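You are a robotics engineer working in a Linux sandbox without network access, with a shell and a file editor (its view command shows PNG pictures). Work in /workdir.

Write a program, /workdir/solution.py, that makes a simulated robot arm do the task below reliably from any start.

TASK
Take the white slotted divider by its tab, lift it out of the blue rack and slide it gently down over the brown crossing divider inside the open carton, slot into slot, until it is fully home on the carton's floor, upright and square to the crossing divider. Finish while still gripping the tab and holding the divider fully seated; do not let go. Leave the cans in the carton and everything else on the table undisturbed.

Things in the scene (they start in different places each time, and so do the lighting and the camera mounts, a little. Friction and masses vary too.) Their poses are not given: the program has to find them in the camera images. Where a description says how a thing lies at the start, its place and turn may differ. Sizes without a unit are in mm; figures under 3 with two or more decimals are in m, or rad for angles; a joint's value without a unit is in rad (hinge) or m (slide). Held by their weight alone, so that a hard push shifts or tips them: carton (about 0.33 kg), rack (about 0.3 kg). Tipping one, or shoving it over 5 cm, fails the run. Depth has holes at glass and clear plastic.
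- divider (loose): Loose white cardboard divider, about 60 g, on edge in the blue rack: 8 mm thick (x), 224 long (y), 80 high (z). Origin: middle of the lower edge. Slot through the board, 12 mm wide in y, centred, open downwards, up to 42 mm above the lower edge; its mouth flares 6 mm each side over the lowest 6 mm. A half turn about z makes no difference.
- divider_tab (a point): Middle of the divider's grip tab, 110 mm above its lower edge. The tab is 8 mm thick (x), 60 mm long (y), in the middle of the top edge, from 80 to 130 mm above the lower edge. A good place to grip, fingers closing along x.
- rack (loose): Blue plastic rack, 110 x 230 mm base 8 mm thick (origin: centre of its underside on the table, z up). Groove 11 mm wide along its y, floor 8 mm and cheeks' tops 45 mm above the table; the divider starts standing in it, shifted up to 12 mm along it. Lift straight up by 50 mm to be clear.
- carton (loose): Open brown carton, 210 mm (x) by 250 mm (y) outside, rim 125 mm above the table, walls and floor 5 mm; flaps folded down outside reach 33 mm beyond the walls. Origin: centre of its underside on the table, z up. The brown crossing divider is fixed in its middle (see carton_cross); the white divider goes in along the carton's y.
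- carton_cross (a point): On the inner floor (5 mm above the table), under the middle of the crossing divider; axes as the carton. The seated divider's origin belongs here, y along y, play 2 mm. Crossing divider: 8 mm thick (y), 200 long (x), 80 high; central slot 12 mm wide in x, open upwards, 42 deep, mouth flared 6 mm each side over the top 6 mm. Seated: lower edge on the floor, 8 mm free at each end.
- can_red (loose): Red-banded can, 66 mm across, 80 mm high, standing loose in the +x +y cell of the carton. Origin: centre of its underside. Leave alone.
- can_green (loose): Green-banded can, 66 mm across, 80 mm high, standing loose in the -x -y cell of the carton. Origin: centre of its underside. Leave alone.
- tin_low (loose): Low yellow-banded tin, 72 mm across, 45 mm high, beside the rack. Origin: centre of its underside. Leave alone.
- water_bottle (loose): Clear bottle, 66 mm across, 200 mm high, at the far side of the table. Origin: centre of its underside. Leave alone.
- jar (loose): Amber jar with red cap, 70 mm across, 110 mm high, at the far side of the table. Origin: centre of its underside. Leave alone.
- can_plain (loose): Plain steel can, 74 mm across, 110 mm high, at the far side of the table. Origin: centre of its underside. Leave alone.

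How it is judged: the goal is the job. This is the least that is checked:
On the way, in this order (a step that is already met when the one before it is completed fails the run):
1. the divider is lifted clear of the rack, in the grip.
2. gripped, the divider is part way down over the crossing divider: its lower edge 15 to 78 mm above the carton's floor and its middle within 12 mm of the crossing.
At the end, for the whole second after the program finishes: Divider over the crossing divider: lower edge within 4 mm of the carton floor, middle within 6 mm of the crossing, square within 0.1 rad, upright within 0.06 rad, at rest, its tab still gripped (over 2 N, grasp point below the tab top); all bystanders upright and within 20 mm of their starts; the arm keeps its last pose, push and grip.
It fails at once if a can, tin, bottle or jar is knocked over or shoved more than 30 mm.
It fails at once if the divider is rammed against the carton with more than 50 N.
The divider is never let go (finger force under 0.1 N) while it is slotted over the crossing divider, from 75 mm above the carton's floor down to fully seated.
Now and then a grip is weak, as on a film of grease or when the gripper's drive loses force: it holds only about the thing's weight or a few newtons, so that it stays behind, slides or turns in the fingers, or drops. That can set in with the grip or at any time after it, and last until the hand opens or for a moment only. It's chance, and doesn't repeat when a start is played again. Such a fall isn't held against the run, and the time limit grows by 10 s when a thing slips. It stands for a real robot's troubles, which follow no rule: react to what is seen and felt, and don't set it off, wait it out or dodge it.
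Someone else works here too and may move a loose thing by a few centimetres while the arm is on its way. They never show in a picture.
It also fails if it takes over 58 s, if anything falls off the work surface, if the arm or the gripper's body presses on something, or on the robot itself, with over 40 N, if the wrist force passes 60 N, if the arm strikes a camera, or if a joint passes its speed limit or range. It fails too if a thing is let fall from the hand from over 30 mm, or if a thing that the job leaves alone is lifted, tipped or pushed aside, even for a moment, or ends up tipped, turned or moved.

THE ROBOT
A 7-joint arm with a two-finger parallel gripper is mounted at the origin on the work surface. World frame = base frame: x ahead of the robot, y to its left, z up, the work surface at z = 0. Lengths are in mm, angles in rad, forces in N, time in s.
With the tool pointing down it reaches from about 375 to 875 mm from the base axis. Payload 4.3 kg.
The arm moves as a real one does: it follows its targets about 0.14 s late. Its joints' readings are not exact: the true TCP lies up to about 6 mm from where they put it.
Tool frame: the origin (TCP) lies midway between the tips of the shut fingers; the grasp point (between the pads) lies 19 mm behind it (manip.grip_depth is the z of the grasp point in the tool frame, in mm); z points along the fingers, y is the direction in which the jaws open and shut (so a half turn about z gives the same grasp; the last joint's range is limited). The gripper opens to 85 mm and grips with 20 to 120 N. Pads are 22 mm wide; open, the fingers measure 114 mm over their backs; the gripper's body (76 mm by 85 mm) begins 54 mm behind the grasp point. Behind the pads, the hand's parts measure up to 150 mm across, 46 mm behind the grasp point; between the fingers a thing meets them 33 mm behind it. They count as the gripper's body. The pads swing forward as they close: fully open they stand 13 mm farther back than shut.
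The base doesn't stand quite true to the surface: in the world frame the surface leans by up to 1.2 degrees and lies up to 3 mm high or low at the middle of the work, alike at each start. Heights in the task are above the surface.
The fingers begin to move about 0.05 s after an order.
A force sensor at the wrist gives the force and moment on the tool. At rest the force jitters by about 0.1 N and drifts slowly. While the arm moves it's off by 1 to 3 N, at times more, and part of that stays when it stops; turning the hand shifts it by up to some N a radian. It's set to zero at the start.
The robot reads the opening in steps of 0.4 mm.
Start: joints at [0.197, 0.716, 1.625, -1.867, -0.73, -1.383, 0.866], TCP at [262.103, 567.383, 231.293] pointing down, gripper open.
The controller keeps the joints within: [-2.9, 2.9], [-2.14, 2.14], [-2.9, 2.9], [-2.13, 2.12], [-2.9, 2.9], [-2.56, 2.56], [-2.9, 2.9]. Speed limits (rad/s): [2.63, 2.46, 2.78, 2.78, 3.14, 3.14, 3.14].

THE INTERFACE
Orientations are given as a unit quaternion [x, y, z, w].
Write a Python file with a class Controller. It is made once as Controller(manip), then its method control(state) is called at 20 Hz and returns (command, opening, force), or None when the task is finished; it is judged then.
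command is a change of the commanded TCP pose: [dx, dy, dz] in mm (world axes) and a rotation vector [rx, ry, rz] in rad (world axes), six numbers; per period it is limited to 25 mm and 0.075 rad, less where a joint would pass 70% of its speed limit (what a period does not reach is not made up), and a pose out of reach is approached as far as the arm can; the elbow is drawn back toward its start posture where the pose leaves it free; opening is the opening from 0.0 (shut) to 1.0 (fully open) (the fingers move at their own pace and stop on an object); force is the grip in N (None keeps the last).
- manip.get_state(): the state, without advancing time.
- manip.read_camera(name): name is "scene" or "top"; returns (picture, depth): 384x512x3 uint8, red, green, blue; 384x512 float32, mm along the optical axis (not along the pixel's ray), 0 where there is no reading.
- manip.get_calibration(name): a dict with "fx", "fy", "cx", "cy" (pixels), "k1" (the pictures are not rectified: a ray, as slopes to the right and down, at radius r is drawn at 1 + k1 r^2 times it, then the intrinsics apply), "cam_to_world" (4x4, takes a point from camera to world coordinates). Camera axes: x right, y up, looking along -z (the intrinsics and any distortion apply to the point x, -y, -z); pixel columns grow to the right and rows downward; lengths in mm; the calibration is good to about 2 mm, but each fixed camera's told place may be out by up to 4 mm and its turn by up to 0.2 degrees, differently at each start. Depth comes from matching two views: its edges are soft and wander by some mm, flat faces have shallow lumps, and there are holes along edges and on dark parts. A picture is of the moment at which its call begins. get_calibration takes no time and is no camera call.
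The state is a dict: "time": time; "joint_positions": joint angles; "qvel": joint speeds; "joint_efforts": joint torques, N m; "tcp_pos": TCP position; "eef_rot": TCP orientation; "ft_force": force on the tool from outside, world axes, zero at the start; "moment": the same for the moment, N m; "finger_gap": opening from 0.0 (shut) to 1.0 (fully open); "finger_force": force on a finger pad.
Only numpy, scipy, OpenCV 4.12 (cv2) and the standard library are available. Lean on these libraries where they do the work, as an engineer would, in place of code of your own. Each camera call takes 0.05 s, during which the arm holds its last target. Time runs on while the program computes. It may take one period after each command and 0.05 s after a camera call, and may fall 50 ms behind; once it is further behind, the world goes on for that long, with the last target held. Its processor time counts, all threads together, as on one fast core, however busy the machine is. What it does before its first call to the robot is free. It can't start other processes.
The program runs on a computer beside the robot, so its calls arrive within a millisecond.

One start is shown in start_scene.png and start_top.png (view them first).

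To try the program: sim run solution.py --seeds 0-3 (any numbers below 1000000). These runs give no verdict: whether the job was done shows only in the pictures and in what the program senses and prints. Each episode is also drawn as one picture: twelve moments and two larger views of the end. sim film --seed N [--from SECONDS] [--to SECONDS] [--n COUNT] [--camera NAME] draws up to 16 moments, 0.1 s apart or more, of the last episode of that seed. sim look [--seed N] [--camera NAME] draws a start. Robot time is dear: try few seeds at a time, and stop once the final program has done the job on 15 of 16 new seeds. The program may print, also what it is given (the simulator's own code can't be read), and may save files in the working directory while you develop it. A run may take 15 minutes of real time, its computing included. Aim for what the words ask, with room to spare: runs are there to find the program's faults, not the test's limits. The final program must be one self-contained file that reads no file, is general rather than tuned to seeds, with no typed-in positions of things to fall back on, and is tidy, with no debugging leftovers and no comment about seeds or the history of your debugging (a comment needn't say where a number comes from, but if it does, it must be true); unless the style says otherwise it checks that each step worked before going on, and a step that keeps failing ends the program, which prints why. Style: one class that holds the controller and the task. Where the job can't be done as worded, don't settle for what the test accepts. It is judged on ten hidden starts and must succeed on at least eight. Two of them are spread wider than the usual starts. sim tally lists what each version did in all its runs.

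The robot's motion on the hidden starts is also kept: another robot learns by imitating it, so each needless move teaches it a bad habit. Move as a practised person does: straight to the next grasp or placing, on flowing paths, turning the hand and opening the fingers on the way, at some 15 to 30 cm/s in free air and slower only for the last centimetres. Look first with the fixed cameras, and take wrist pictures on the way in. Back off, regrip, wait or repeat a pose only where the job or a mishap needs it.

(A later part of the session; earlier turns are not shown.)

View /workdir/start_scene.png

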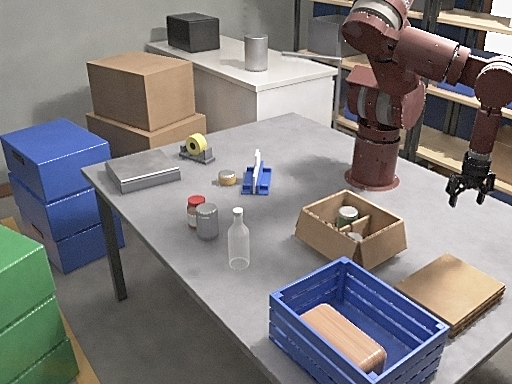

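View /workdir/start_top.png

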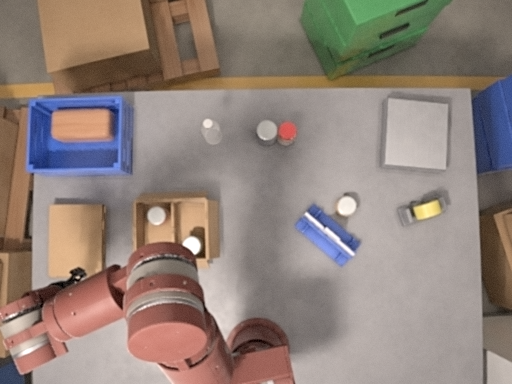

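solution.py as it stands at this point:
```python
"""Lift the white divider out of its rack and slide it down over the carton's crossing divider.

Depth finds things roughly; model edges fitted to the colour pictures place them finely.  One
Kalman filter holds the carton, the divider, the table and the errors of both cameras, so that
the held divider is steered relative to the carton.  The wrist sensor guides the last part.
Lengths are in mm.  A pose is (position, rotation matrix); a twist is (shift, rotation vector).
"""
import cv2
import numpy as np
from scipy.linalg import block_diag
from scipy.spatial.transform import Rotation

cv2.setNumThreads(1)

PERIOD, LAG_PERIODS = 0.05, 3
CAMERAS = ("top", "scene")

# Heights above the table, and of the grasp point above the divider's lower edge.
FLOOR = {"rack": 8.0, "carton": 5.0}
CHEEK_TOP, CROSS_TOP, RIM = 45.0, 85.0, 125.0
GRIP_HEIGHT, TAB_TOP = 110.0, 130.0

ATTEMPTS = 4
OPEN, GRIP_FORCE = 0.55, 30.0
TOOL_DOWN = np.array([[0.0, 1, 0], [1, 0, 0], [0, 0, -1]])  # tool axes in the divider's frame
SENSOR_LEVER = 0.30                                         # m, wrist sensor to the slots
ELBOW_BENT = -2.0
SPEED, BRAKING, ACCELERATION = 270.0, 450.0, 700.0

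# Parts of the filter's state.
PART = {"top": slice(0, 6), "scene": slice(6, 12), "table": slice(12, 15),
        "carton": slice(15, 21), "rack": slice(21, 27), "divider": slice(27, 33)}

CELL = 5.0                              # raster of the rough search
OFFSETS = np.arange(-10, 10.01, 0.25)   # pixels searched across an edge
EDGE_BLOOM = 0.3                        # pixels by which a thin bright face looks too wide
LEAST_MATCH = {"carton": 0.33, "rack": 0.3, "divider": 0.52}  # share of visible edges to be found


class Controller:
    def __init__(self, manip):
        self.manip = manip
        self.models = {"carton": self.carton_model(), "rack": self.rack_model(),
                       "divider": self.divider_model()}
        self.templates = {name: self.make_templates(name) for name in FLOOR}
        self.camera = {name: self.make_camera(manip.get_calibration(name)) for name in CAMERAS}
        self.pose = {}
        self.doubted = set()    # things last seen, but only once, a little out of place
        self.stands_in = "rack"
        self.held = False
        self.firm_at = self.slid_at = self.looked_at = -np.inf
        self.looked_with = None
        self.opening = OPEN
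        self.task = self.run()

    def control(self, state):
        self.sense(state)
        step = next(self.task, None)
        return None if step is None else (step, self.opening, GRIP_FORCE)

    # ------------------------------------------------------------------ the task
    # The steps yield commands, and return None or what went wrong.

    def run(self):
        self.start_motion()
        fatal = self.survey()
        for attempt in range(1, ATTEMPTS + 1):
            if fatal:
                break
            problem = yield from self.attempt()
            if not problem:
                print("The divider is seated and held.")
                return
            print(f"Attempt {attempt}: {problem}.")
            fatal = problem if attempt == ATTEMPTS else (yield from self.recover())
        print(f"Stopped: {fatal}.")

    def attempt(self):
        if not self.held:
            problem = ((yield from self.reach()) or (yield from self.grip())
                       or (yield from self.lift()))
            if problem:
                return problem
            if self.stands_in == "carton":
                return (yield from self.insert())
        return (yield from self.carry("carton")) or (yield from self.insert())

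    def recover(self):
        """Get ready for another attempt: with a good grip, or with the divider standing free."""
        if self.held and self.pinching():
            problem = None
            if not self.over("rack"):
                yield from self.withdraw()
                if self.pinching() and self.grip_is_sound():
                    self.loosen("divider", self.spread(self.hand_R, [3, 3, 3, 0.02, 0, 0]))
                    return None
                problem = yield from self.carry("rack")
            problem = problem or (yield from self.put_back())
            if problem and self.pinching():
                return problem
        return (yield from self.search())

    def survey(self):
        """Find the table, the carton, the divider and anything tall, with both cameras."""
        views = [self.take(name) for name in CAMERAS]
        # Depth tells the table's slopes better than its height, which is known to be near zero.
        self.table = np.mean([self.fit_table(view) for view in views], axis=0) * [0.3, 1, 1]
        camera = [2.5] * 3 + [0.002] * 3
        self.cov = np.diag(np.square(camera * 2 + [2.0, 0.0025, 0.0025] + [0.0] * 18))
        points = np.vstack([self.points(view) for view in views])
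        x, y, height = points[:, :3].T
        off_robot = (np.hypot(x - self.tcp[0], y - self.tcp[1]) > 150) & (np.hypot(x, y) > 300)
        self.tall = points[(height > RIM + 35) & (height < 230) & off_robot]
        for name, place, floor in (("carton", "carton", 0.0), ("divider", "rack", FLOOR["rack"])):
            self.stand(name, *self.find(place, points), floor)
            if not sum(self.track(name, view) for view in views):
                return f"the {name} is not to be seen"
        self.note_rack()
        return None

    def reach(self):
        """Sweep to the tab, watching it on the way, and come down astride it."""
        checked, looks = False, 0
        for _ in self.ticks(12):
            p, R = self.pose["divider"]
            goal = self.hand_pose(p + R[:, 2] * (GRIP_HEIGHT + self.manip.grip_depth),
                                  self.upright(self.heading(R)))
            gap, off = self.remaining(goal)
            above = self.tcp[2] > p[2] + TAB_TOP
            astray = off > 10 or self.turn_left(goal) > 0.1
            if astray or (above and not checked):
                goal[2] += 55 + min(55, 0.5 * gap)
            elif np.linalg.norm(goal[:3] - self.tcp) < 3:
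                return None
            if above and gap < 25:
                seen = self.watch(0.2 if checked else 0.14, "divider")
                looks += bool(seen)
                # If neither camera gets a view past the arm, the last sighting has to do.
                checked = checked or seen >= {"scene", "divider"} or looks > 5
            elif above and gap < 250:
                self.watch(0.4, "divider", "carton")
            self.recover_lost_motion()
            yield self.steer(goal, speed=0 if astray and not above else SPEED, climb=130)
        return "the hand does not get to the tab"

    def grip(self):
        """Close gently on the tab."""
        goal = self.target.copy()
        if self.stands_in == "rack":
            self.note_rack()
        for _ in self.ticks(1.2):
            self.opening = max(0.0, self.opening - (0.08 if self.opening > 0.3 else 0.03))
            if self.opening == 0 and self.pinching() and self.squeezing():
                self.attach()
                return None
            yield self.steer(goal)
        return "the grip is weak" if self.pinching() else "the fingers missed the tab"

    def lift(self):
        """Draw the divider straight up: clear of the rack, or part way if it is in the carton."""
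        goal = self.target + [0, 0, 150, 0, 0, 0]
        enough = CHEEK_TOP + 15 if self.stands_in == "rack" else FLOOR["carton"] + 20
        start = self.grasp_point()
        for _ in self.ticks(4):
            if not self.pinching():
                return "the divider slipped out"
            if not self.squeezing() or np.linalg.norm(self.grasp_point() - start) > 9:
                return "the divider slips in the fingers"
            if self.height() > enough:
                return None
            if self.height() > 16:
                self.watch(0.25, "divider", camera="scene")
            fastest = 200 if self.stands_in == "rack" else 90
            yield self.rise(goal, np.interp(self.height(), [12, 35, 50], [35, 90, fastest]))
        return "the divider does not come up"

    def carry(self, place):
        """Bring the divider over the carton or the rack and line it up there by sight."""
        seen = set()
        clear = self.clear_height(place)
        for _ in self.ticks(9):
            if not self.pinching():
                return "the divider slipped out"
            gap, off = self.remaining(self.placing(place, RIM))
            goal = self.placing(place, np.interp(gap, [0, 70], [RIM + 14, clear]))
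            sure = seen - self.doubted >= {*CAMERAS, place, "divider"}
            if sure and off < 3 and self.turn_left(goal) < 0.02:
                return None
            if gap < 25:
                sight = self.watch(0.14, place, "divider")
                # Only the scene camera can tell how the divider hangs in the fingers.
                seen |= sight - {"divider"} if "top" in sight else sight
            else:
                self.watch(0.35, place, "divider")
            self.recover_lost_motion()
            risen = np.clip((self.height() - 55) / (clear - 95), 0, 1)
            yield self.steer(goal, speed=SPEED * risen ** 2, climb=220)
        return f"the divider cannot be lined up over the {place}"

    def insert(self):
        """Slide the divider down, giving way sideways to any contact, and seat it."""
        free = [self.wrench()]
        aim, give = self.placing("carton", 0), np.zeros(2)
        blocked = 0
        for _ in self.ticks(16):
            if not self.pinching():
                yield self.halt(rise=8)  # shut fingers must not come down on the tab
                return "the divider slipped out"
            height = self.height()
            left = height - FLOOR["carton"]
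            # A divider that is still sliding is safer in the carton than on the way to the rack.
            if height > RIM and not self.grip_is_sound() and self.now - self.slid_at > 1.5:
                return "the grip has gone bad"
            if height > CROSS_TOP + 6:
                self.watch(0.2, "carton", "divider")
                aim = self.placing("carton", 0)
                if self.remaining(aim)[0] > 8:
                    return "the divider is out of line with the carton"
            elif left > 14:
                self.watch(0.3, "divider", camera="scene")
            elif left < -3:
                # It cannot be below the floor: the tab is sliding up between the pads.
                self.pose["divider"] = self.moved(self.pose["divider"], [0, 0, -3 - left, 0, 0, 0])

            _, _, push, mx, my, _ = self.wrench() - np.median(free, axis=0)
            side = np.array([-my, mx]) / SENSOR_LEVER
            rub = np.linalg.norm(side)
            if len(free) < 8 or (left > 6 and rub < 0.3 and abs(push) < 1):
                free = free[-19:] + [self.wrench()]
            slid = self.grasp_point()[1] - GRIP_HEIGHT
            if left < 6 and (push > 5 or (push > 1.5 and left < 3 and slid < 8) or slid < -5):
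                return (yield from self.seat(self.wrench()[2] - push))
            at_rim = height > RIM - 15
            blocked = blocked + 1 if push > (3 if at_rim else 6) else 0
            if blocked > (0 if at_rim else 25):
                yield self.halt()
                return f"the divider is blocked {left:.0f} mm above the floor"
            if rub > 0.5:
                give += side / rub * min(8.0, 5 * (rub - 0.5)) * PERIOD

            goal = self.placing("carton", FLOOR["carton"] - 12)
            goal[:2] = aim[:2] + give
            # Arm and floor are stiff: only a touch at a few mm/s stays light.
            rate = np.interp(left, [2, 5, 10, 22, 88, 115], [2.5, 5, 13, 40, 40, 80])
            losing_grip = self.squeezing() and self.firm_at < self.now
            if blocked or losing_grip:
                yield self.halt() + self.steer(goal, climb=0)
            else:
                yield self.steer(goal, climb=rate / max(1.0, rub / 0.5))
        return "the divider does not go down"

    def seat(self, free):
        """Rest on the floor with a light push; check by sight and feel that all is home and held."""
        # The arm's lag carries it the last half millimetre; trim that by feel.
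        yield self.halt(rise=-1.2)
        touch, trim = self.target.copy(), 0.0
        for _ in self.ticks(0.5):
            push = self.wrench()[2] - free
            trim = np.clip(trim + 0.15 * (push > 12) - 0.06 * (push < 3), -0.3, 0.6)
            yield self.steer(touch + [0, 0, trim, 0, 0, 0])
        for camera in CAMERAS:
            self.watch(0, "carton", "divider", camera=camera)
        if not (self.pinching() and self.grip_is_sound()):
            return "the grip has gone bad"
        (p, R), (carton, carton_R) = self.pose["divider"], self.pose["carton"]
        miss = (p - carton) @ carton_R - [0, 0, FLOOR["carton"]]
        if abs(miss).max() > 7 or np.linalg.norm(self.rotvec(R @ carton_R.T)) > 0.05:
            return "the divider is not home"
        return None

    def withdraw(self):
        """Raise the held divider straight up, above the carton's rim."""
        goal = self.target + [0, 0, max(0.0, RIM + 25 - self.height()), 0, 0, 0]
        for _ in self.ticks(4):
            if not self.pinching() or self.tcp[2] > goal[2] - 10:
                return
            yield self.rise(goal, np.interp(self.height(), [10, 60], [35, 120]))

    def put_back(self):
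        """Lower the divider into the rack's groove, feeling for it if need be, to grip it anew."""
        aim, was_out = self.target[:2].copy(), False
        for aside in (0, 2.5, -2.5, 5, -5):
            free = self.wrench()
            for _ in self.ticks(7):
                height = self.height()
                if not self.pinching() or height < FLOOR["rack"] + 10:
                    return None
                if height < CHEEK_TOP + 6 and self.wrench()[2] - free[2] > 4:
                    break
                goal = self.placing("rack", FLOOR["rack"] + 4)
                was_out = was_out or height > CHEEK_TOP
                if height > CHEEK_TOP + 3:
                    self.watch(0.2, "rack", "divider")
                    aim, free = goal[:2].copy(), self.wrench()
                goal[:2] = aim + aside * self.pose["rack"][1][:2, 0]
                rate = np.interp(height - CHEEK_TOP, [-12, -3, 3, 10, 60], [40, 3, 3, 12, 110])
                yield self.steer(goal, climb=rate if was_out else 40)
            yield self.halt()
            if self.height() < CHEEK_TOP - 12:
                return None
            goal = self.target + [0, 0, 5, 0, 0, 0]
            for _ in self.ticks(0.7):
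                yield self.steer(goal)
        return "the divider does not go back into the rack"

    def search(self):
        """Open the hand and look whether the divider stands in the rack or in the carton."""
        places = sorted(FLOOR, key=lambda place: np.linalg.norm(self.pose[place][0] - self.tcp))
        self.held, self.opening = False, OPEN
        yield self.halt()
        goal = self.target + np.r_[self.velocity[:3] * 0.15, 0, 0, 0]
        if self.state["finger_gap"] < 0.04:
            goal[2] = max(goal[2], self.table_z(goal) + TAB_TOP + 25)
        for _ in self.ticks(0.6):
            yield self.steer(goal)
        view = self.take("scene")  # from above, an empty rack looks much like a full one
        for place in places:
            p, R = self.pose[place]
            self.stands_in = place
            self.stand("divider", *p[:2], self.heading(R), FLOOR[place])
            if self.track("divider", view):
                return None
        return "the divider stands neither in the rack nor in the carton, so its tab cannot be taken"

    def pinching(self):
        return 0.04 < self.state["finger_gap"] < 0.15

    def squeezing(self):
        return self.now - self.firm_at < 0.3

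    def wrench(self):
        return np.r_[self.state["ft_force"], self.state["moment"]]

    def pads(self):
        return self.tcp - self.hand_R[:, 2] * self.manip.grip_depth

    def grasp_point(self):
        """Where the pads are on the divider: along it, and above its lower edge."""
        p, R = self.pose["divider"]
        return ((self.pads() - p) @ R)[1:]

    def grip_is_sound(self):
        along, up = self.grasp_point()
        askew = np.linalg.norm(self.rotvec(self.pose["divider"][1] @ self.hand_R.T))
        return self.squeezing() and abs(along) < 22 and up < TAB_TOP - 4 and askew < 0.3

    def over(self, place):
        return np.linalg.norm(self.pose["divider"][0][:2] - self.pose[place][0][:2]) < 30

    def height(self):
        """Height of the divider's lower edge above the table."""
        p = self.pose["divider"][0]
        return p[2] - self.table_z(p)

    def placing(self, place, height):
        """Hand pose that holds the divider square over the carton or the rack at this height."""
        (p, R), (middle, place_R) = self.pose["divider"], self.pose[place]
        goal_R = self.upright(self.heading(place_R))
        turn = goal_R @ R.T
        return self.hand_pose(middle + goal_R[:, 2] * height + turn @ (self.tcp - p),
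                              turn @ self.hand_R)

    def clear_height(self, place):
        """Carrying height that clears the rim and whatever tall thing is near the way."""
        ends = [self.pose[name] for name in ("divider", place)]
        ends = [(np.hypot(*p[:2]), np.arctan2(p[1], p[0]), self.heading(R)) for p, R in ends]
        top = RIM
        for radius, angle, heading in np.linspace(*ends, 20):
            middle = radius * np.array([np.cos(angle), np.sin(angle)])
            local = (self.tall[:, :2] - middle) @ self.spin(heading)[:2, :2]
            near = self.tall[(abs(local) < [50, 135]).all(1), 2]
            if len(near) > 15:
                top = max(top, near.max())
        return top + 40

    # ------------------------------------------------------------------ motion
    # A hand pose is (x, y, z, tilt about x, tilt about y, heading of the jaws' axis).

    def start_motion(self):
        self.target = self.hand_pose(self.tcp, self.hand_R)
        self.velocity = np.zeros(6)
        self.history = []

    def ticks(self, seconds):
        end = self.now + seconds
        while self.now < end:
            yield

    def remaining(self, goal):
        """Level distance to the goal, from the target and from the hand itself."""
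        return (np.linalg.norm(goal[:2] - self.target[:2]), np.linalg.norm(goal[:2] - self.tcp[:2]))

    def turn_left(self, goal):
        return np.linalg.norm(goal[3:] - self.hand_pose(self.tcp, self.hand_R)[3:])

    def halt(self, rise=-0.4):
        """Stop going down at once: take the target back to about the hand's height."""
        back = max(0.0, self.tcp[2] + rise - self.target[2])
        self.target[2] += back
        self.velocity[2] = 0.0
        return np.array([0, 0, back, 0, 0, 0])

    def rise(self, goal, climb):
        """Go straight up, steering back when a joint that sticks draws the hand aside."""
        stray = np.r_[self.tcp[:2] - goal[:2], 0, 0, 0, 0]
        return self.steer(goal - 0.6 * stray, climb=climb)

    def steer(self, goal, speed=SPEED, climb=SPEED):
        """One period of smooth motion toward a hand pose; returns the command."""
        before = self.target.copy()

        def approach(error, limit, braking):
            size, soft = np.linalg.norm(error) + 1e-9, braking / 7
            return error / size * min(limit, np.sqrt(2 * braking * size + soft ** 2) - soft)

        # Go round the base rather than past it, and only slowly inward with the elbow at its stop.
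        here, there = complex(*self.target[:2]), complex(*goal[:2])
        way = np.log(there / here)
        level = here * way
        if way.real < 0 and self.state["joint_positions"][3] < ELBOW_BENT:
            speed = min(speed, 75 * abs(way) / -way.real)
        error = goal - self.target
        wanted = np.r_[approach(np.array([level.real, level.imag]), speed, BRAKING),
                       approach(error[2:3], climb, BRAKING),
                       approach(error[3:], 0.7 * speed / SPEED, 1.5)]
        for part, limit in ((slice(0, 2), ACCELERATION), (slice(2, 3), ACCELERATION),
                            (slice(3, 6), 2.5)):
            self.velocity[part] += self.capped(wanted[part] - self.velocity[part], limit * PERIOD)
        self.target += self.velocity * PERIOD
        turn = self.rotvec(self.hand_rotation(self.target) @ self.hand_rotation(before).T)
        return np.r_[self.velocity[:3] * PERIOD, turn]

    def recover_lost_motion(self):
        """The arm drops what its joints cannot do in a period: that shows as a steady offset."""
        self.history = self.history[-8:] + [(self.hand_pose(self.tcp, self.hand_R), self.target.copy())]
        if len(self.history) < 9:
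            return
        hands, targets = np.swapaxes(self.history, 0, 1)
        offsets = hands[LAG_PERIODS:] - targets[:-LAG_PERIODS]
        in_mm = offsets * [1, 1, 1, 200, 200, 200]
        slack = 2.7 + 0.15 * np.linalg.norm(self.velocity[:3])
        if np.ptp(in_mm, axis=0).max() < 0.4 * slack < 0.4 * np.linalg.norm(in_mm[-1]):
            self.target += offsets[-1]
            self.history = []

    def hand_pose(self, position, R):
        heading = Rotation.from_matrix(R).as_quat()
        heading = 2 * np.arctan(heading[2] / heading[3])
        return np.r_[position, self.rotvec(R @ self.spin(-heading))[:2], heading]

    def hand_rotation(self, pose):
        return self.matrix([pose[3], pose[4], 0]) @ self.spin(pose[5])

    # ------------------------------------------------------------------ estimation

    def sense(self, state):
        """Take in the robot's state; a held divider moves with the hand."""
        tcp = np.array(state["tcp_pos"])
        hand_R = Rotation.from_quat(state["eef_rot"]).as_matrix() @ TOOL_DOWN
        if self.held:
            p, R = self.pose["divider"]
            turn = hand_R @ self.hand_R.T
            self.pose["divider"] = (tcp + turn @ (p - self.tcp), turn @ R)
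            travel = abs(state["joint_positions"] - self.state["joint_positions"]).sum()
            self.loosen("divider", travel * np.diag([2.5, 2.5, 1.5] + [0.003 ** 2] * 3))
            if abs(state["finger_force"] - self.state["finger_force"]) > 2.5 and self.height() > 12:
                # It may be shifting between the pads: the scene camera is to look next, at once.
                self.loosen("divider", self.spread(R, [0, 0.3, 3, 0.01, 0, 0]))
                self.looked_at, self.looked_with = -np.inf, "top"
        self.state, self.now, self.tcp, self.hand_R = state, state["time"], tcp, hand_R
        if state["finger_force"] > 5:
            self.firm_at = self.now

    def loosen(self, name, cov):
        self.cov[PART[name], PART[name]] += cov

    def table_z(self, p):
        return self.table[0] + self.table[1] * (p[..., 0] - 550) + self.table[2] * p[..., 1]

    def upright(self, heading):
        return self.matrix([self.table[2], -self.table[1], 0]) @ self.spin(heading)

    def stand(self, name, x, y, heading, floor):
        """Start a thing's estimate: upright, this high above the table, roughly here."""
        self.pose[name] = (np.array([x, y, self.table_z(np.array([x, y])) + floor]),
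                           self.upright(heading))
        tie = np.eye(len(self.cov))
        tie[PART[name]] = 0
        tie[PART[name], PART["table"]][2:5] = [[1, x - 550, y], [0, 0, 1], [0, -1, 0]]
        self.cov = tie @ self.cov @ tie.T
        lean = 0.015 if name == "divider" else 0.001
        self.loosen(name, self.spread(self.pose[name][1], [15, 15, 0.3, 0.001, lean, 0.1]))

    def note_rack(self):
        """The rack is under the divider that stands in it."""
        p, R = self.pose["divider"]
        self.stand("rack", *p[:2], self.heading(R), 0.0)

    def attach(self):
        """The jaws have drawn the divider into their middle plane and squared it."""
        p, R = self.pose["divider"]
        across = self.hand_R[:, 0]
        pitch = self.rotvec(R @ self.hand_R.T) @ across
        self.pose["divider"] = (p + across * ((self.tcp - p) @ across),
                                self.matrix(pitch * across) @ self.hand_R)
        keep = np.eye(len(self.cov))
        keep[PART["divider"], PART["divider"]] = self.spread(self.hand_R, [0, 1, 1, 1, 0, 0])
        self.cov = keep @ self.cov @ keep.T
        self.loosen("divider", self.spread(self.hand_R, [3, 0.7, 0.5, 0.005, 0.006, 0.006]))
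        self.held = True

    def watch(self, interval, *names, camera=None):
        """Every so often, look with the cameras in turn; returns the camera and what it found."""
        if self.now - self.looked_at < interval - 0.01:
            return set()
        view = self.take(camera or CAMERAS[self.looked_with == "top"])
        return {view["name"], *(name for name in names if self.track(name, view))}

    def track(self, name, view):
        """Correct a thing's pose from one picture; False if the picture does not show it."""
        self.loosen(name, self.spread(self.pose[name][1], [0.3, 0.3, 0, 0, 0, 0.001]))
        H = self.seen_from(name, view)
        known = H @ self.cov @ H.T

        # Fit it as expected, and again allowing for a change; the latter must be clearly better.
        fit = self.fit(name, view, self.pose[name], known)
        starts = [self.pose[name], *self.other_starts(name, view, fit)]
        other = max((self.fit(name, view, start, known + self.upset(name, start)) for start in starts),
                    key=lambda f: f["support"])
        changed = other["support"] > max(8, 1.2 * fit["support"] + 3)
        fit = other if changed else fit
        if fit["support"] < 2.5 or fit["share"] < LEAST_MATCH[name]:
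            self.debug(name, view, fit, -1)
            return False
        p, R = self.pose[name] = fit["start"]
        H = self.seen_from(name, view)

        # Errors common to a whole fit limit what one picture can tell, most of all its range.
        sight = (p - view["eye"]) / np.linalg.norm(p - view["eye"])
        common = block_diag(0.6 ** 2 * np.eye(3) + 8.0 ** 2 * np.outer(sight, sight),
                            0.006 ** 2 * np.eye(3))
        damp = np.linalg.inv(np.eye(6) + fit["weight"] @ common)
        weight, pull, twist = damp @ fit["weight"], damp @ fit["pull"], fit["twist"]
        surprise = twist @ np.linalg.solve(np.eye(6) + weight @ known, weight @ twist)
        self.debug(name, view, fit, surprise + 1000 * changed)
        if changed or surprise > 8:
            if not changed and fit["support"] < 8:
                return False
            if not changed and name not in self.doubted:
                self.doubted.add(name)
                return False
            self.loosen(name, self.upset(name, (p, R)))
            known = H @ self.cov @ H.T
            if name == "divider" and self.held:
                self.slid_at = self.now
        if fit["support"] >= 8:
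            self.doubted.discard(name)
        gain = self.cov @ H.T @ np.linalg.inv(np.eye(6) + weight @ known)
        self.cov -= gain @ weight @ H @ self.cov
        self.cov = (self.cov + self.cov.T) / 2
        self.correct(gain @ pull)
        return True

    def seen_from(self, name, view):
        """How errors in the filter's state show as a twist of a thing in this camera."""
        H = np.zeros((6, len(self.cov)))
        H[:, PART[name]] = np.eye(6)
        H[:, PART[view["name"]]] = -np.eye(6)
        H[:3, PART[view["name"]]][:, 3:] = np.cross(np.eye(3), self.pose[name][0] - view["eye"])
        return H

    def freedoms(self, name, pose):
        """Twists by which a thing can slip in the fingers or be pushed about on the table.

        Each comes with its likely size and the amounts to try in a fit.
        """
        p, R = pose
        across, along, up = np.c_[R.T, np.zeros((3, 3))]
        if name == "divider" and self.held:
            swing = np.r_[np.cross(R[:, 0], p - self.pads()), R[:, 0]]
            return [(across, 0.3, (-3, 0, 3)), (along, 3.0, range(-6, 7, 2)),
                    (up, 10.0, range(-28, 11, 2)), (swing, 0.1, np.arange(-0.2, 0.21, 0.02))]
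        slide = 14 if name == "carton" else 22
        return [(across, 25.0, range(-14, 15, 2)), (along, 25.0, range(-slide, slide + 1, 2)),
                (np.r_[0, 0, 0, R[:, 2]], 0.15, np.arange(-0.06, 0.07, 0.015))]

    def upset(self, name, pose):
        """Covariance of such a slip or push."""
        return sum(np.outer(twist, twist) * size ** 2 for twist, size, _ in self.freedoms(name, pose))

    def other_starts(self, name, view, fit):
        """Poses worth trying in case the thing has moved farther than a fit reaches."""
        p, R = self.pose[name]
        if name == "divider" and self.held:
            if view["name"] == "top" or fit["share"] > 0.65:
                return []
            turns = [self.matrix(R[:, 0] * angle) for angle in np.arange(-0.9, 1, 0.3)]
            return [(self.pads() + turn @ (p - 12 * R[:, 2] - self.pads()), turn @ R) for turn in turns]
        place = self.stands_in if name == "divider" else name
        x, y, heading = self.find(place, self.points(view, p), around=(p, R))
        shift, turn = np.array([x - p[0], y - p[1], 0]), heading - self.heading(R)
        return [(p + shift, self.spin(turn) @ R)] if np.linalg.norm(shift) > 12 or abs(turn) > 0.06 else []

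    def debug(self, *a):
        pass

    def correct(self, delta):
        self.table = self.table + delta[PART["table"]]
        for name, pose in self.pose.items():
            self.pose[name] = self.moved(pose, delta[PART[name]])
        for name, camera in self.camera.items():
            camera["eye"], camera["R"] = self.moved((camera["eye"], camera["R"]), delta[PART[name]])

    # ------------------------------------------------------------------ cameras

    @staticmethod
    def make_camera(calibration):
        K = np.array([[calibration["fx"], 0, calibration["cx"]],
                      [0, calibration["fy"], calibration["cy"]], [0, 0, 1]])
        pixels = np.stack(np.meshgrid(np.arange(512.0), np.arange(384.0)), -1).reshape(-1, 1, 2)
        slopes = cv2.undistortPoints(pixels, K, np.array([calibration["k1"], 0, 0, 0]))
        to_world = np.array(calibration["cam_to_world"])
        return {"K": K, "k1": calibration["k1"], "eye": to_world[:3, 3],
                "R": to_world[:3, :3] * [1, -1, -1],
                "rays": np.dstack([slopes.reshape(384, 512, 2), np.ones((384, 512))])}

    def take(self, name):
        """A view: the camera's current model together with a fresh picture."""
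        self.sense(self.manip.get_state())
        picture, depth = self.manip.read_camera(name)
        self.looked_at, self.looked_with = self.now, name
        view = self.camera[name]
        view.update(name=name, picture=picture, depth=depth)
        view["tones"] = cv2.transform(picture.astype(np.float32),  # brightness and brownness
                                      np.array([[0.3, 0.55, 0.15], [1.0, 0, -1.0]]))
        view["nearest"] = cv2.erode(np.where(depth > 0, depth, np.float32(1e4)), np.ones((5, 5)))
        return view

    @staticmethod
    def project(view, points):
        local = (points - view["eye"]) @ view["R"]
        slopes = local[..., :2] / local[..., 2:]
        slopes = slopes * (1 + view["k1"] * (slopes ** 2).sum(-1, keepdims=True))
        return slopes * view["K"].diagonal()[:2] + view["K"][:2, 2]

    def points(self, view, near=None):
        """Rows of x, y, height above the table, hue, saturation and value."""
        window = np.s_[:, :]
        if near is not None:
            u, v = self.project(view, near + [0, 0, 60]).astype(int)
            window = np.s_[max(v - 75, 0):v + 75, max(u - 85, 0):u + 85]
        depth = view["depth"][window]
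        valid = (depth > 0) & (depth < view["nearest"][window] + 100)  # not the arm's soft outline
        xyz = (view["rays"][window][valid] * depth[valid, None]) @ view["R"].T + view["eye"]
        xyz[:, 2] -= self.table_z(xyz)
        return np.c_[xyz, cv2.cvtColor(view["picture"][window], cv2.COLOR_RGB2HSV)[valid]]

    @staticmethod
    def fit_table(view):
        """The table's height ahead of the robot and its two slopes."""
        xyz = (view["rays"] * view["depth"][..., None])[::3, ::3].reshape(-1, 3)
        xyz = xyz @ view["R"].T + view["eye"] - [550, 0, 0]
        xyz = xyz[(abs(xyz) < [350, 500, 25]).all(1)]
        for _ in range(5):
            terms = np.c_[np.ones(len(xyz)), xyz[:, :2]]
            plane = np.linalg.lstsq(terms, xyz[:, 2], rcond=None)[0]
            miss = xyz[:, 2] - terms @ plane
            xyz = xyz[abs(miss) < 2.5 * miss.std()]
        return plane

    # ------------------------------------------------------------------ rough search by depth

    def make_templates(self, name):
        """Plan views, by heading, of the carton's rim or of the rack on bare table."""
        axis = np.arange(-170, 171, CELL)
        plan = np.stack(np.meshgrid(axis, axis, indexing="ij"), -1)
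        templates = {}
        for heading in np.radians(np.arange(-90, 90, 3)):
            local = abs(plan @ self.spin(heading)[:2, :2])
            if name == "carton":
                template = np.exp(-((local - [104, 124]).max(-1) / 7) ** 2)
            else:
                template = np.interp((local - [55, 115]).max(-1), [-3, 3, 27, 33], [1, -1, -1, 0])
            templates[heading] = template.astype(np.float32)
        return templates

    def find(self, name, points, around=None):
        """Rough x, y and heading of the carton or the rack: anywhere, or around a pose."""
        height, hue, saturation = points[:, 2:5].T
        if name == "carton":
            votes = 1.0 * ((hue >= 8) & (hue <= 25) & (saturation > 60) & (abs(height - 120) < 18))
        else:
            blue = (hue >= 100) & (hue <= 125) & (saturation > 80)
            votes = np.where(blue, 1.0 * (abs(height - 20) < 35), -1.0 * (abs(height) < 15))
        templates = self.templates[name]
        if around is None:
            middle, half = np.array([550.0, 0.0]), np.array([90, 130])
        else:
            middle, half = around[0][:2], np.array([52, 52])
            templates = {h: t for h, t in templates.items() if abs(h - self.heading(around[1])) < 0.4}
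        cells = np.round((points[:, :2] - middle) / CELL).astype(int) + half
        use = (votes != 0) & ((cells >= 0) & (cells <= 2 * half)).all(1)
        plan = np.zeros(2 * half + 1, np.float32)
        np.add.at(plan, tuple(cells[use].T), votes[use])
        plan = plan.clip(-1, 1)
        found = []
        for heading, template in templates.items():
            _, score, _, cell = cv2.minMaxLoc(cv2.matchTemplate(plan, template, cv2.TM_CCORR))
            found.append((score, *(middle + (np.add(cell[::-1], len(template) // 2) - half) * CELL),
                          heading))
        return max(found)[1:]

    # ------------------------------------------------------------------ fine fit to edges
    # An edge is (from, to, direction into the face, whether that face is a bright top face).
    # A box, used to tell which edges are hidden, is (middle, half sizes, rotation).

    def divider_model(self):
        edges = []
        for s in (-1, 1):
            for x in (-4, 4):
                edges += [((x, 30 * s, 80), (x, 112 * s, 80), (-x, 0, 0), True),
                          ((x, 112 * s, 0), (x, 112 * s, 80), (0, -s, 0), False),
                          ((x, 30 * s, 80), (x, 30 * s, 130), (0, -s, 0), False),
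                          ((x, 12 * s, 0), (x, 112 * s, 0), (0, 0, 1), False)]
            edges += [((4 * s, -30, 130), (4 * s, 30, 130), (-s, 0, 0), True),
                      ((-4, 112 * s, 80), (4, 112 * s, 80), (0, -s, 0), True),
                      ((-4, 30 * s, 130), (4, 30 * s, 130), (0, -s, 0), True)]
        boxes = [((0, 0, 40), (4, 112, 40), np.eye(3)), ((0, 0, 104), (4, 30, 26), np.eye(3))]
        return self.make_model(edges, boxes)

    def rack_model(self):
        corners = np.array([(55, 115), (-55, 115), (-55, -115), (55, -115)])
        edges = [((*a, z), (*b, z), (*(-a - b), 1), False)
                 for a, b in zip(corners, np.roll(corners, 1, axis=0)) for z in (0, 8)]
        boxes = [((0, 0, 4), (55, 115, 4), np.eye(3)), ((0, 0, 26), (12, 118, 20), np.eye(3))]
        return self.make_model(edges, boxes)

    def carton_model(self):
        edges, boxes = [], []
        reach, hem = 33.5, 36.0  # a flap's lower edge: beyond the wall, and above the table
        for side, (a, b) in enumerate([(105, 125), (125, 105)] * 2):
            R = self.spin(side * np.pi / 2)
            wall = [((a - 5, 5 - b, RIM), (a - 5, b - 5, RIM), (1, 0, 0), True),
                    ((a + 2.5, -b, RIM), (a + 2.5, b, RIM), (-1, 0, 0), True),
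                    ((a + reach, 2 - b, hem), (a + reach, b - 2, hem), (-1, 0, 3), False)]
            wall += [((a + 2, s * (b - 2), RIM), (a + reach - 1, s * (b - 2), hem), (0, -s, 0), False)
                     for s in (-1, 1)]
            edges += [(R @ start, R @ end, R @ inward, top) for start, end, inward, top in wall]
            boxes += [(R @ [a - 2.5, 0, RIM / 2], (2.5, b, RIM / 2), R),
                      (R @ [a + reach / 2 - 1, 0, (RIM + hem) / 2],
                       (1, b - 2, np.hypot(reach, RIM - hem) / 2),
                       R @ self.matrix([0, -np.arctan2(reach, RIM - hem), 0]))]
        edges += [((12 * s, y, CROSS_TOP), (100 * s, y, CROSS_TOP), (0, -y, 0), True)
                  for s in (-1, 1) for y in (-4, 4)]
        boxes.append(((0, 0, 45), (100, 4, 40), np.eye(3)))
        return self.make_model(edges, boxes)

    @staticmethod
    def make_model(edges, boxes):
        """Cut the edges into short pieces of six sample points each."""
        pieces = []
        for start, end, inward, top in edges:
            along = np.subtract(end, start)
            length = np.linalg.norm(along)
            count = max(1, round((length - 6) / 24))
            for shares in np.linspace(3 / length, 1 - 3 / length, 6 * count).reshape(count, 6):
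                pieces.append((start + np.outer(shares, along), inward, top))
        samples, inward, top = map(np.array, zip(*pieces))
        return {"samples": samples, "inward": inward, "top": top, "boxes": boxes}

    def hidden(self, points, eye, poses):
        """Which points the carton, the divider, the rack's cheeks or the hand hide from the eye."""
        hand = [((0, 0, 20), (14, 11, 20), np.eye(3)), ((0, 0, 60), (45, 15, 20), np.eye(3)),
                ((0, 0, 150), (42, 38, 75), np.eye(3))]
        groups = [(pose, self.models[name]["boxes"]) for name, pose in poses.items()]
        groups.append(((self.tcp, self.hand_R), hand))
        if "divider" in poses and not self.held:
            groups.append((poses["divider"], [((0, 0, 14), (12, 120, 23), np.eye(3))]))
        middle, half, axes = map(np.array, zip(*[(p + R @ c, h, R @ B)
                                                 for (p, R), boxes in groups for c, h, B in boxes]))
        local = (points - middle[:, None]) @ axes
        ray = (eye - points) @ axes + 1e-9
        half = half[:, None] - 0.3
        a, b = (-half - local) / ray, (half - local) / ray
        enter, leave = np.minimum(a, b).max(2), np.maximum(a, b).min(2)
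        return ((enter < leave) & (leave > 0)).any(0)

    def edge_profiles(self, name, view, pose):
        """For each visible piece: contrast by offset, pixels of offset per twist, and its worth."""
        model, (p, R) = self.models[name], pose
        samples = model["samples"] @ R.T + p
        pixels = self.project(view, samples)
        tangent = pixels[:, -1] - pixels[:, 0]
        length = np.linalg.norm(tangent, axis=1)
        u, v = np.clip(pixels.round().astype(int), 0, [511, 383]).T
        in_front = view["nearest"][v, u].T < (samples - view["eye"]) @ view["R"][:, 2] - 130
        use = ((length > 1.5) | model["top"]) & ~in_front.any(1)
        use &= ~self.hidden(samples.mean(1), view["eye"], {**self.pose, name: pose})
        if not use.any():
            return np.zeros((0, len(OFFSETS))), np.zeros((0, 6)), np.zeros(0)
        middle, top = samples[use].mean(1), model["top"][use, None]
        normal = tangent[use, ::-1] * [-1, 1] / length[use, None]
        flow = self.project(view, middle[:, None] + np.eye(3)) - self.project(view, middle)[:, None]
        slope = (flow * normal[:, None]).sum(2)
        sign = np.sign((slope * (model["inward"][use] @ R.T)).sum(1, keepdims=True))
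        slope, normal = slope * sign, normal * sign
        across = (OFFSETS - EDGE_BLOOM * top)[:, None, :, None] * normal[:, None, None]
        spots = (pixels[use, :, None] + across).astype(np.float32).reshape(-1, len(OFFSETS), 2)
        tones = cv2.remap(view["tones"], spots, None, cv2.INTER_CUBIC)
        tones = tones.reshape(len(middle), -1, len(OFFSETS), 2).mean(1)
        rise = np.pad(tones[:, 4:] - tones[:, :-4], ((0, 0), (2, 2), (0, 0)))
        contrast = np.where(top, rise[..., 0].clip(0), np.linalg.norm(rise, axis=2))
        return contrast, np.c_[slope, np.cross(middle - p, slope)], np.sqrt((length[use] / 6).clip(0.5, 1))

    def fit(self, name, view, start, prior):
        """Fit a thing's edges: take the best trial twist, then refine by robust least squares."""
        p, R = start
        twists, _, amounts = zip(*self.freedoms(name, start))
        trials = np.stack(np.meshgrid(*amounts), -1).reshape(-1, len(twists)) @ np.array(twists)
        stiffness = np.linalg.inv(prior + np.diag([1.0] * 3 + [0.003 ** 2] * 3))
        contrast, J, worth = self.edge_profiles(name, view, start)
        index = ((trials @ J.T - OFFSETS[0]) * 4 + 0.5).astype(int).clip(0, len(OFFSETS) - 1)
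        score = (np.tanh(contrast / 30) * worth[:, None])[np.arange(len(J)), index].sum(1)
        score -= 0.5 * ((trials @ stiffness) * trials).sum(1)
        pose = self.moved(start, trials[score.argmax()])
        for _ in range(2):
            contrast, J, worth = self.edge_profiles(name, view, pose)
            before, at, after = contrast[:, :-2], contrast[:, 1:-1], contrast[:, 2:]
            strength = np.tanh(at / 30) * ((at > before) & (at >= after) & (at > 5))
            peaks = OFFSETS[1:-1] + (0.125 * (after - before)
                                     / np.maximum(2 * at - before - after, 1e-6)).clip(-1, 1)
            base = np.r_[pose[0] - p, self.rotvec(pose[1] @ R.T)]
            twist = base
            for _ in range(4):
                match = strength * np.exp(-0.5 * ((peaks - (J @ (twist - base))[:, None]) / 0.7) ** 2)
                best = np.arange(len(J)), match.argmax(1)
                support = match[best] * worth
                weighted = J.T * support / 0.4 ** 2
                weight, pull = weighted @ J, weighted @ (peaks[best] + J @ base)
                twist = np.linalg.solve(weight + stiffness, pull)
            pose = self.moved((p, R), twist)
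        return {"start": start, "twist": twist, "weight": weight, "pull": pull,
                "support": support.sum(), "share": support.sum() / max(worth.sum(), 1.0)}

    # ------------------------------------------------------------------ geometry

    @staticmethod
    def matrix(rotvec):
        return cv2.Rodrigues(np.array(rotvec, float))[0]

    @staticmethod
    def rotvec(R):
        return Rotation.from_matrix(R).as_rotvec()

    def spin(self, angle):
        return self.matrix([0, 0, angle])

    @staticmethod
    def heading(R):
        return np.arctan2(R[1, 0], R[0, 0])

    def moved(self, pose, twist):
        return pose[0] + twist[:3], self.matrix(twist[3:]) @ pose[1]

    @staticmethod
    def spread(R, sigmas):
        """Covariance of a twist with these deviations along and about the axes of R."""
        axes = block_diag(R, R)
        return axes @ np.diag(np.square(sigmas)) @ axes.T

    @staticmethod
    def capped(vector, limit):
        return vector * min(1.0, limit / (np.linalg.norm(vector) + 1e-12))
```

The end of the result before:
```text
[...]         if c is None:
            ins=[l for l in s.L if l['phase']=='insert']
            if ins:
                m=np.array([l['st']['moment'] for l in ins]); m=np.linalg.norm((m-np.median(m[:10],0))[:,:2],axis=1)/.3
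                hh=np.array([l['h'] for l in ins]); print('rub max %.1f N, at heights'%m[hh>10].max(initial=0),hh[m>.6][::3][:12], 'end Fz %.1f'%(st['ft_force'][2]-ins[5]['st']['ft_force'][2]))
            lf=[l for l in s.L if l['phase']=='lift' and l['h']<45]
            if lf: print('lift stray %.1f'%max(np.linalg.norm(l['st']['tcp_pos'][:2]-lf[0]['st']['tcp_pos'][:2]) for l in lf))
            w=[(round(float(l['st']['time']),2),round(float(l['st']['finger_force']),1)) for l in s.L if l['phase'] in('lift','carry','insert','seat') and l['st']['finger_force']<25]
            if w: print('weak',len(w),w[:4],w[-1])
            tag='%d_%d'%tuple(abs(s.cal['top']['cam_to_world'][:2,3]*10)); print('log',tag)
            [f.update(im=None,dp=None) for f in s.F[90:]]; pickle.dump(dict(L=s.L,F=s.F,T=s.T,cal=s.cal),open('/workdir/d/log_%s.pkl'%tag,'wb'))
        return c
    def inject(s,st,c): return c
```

```bash
cd /workdir && cp solution.py solution_pre_tidy.py && python - <<'E'
s=open('solution.py').read()
def rep(a,b):
    global s
    assert s.count(a)==1,a
    s=s.replace(a,b)
rep("            self.debug(name, view, fit, -1)\n","")
rep("        self.debug(name, view, fit, surprise + 1000 * changed)\n","")
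rep("    def debug(self, *a):\n        pass\n\n","")
rep("ELBOW_BENT = -2.0\n","ELBOW_BENT = -2.0                                           # rad, joint 4 near its stop\n")
rep("SPEED, BRAKING, ACCELERATION = 270.0, 450.0, 700.0\n","SPEED, BRAKING, ACCELERATION = 270.0, 450.0, 700.0          # mm/s, mm/s^2, mm/s^2\n")
rep("OPEN, GRIP_FORCE = 0.55, 30.0\n","OPEN, GRIP_FORCE = 0.55, 30.0                               # share of the full opening, N\n")
rep("PERIOD, LAG_PERIODS = 0.05, 3\n","PERIOD, LAG_PERIODS = 0.05, 3  # s, and the periods by which the arm trails its target\n")
rep("""        self.history = self.history[-8:] + [(self.hand_pose(self.tcp, self.hand_R), self.target.copy())]
""","""        hand = self.hand_pose(self.tcp, self.hand_R)
        self.history = self.history[-8:] + [(hand, self.target.copy())]
""")
rep("""        return (np.linalg.norm(goal[:2] - self.target[:2]), np.linalg.norm(goal[:2] - self.tcp[:2]))
""","""        return np.linalg.norm(goal[:2] - self.target[:2]), np.linalg.norm(goal[:2] - self.tcp[:2])
""")
rep("""        other = max((self.fit(name, view, start, known + self.upset(name, start)) for start in starts),
                    key=lambda f: f["support"])
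""","""        others = [self.fit(name, view, start, known + self.upset(name, start)) for start in starts]
        other = max(others, key=lambda f: f["support"])
""")
rep("""        return sum(np.outer(twist, twist) * size ** 2 for twist, size, _ in self.freedoms(name, pose))
""","""        return sum(np.outer(way, way) * size ** 2 for way, size, _ in self.freedoms(name, pose))
""")
rep("""            return [(self.pads() + turn @ (p - 12 * R[:, 2] - self.pads()), turn @ R) for turn in turns]
""","""            hanging = p - 12 * R[:, 2] - self.pads()
            return [(self.pads() + turn @ hanging, turn @ R) for turn in turns]
""")
rep("""        return [(p + shift, self.spin(turn) @ R)] if np.linalg.norm(shift) > 12 or abs(turn) > 0.06 else []
""","""        far = np.linalg.norm(shift) > 12 or abs(turn) > 0.06
        return [(p + shift, self.spin(turn) @ R)] if far else []
""")
rep("""            templates = {h: t for h, t in templates.items() if abs(h - self.heading(around[1])) < 0.4}
""","""            expected = self.heading(around[1])
            templates = {h: t for h, t in templates.items() if abs(h - expected) < 0.4}
""")
rep("""        return contrast, np.c_[slope, np.cross(middle - p, slope)], np.sqrt((length[use] / 6).clip(0.5, 1))
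""","""        worth = np.sqrt((length[use] / 6).clip(0.5, 1))
        return contrast, np.c_[slope, np.cross(middle - p, slope)], worth
""")
rep("""                match = strength * np.exp(-0.5 * ((peaks - (J @ (twist - base))[:, None]) / 0.7) ** 2)
""","""                miss = peaks - (J @ (twist - base))[:, None]
                match = strength * np.exp(-0.5 * (miss / 0.7) ** 2)
""")
rep("""        middle, half, axes = map(np.array, zip(*[(p + R @ c, h, R @ B)
                                                 for (p, R), boxes in groups for c, h, B in boxes]))
""","""        placed = [(p + R @ c, h, R @ B) for (p, R), boxes in groups for c, h, B in boxes]
        middle, half, axes = map(np.array, zip(*placed))
""")
open('solution.py','w').write(s)
E
awk 'length>100{print FILENAME": "FNR": "length}' solution.py; python -m pyflakes solution.py 2>&1 | head; sed -n 668,690p solution.py; grep -n -i "seed\|debug\|open(" solution.py; sim --help 2>&1 | head -30
```

```text
solution.py: 253: 101
solution.py: 323: 101
solution.py: 745: 102

    # ------------------------------------------------------------------ rough search by depth

    def make_templates(self, name):
        """Plan views, by heading, of the carton's rim or of the rack on bare table."""
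        axis = np.arange(-170, 171, CELL)
        plan = np.stack(np.meshgrid(axis, axis, indexing="ij"), -1)
        templates = {}
        for heading in np.radians(np.arange(-90, 90, 3)):
            local = abs(plan @ self.spin(heading)[:2, :2])
            if name == "carton":
                template = np.exp(-((local - [104, 124]).max(-1) / 7) ** 2)
            else:
                template = np.interp((local - [55, 115]).max(-1), [-3, 3, 27, 33], [1, -1, -1, 0])
            templates[heading] = template.astype(np.float32)
        return templates

    def find(self, name, points, around=None):
        """Rough x, y and heading of the carton or the rack: anywhere, or around a pose."""
        height, hue, saturation = points[:, 2:5].T
        if name == "carton":
            votes = 1.0 * ((hue >= 8) & (hue <= 25) & (saturation > 60) & (abs(height - 120) < 18))
        else:
usage: sim [-h] {run,look,film,tally} ...

positional arguments:
  {run,look,film,tally}

options:
  -h, --help            show this help message and exit
```

```bash
cd /workdir && python - <<'E'
s=open('solution.py').read()
def rep(a,b):
    global s
    assert s.count(a)==1,a
    s=s.replace(a,b)
rep('"""Rest on the floor with a light push; check by sight and feel that all is home and held."""','"""Rest on the floor with a light push; check by sight and feel that it is home and held."""')
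rep('"the divider stands neither in the rack nor in the carton, so its tab cannot be taken"','"the divider stands neither in the rack nor in the carton, so it cannot be taken"')
rep("""            wall += [((a + 2, s * (b - 2), RIM), (a + reach - 1, s * (b - 2), hem), (0, -s, 0), False)
                     for s in (-1, 1)]""","""            wall += [((a + 2, y, RIM), (a + reach - 1, y, hem), (0, -y, 0), False)
                     for y in (2 - b, b - 2)]""")
open('solution.py','w').write(s)
E
grep -n '"inward"\]' solution.py; awk 'length>100{print FILENAME": "FNR": "length}' solution.py; md5sum solution.py; sim run solution.py --seeds 100-103
```

```text
804:        sign = np.sign((slope * (model["inward"][use] @ R.T)).sum(1, keepdims=True))
35c0a6d75dc007987c715792e5222317  solution.py
seed 100: ran (17.03 s, 0.28 s of it while the program computed)
  peaks (forces smoothed over 0.04 s; joint_speed as a share of its limit): {'wrist_N': 5.95, 'joint_speed': 0.51}
  printed:
    The divider is seated and held.
seed 101: ran (18.53 s, 0.28 s of it while the program computed)
  peaks (forces smoothed over 0.04 s; joint_speed as a share of its limit): {'wrist_N': 11.17, 'joint_speed': 0.46}
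  printed:
    The divider is seated and held.
seed 102: ran (18.72 s, 0.28 s of it while the program computed)
  peaks (forces smoothed over 0.04 s; joint_speed as a share of its limit): {'wrist_N': 13.12, 'joint_speed': 0.38}
  printed:
    The divider is seated and held.
seed 103: ran (16.84 s, 0.29 s of it while the program computed)
  peaks (forces smoothed over 0.04 s; joint_speed as a share of its limit): {'wrist_N': 14.91, 'joint_speed': 0.33}
  printed:
    The divider is seated and held.
seed 100 drawn, picture: /workdir/pics/film_59_100.png
seed 101 drawn, picture: /workdir/pics/film_59_101.png
seed 102 drawn, picture: /workdir/pics/film_59_102.png
seed 103 drawn, picture: /workdir/pics/film_59_103.png
4 run
```

View /workdir/pics/film_59_101.png

```bash
cd /workdir && sim run solution.py --seeds 104-109
```

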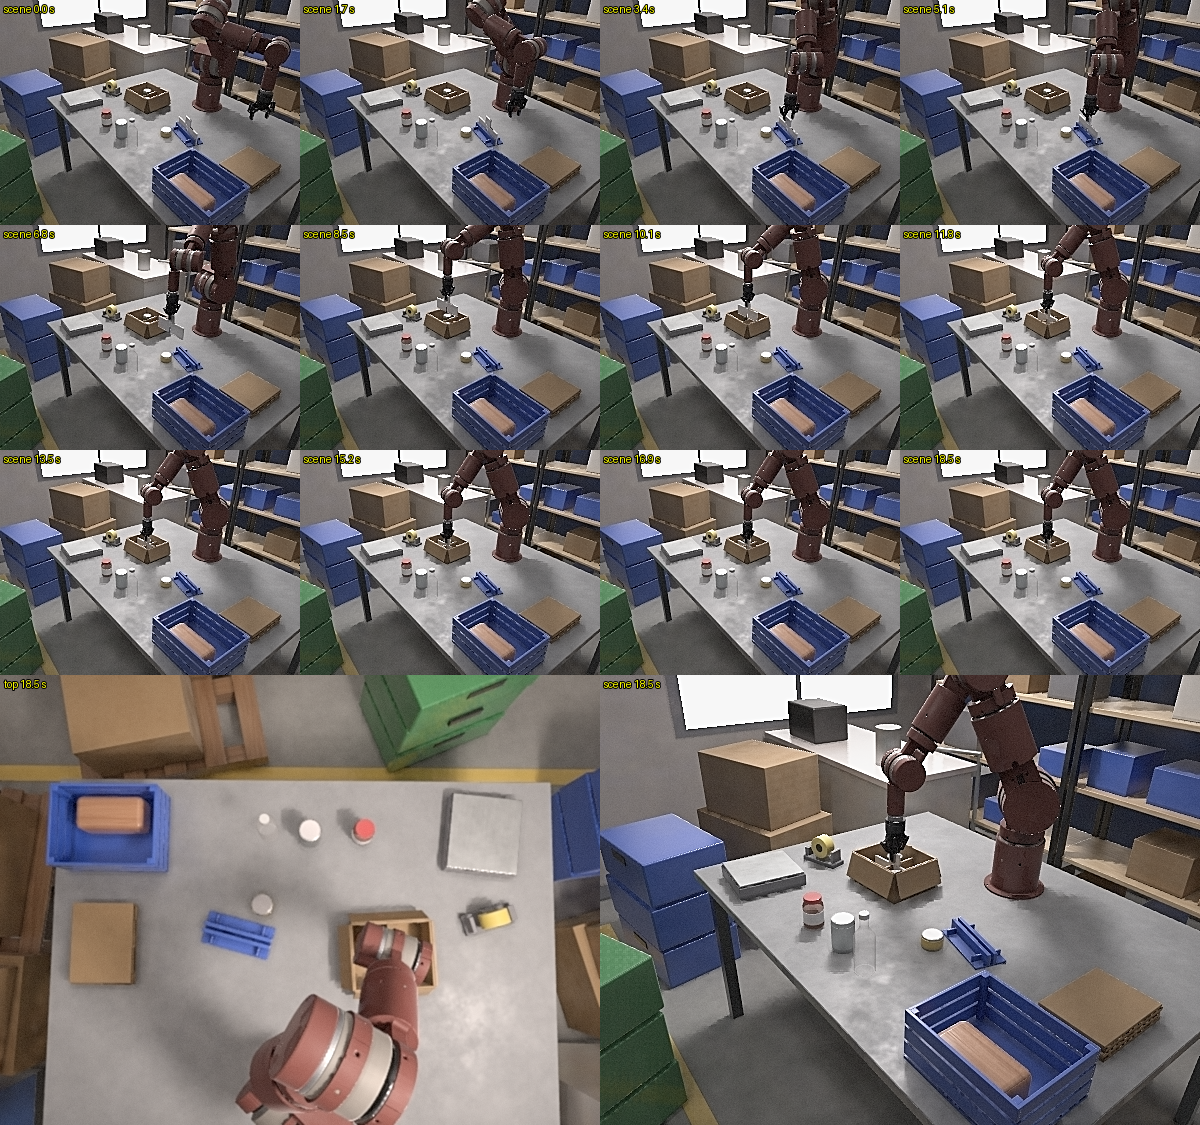

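```text
seed 104: ran (18.22 s, 0.27 s of it while the program computed)
  peaks (forces smoothed over 0.04 s; joint_speed as a share of its limit): {'wrist_N': 13.86, 'joint_speed': 0.39}
  printed:
    The divider is seated and held.
seed 105: ran (18.53 s, 0.23 s of it while the program computed)
  peaks (forces smoothed over 0.04 s; joint_speed as a share of its limit): {'wrist_N': 8.06, 'joint_speed': 0.31}
  printed:
    The divider is seated and held.
seed 106: ran (16.11 s, 0.26 s of it while the program computed)
  peaks (forces smoothed over 0.04 s; joint_speed as a share of its limit): {'wrist_N': 15.25, 'joint_speed': 0.5}
  printed:
    The divider is seated and held.
seed 107: ran (17.64 s, 0.24 s of it while the program computed)
  peaks (forces smoothed over 0.04 s; joint_speed as a share of its limit): {'wrist_N': 7.71, 'joint_speed': 0.47}
  printed:
    The divider is seated and held.
seed 108: ran (18.82 s, 0.23 s of it while the program computed)
  peaks (forces smoothed over 0.04 s; joint_speed as a share of its limit): {'wrist_N': 13.08, 'joint_speed': 0.33}
  printed:
    The divider is seated and held.
seed 109: ran (17.09 s, 0.24 s of it while the program computed)
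  peaks (forces smoothed over 0.04 s; joint_speed as a share of its limit): {'wrist_N': 22.0, 'joint_speed': 0.57}
  printed:
    The divider is seated and held.
seed 104 drawn, picture: /workdir/pics/film_65_104.png
seed 105 drawn, picture: /workdir/pics/film_65_105.png
seed 106 drawn, picture: /workdir/pics/film_65_106.png
seed 107 drawn, picture: /workdir/pics/film_65_107.png
seed 108 drawn, picture: /workdir/pics/film_65_108.png
seed 109 drawn, picture: /workdir/pics/film_65_109.png
6 run
```

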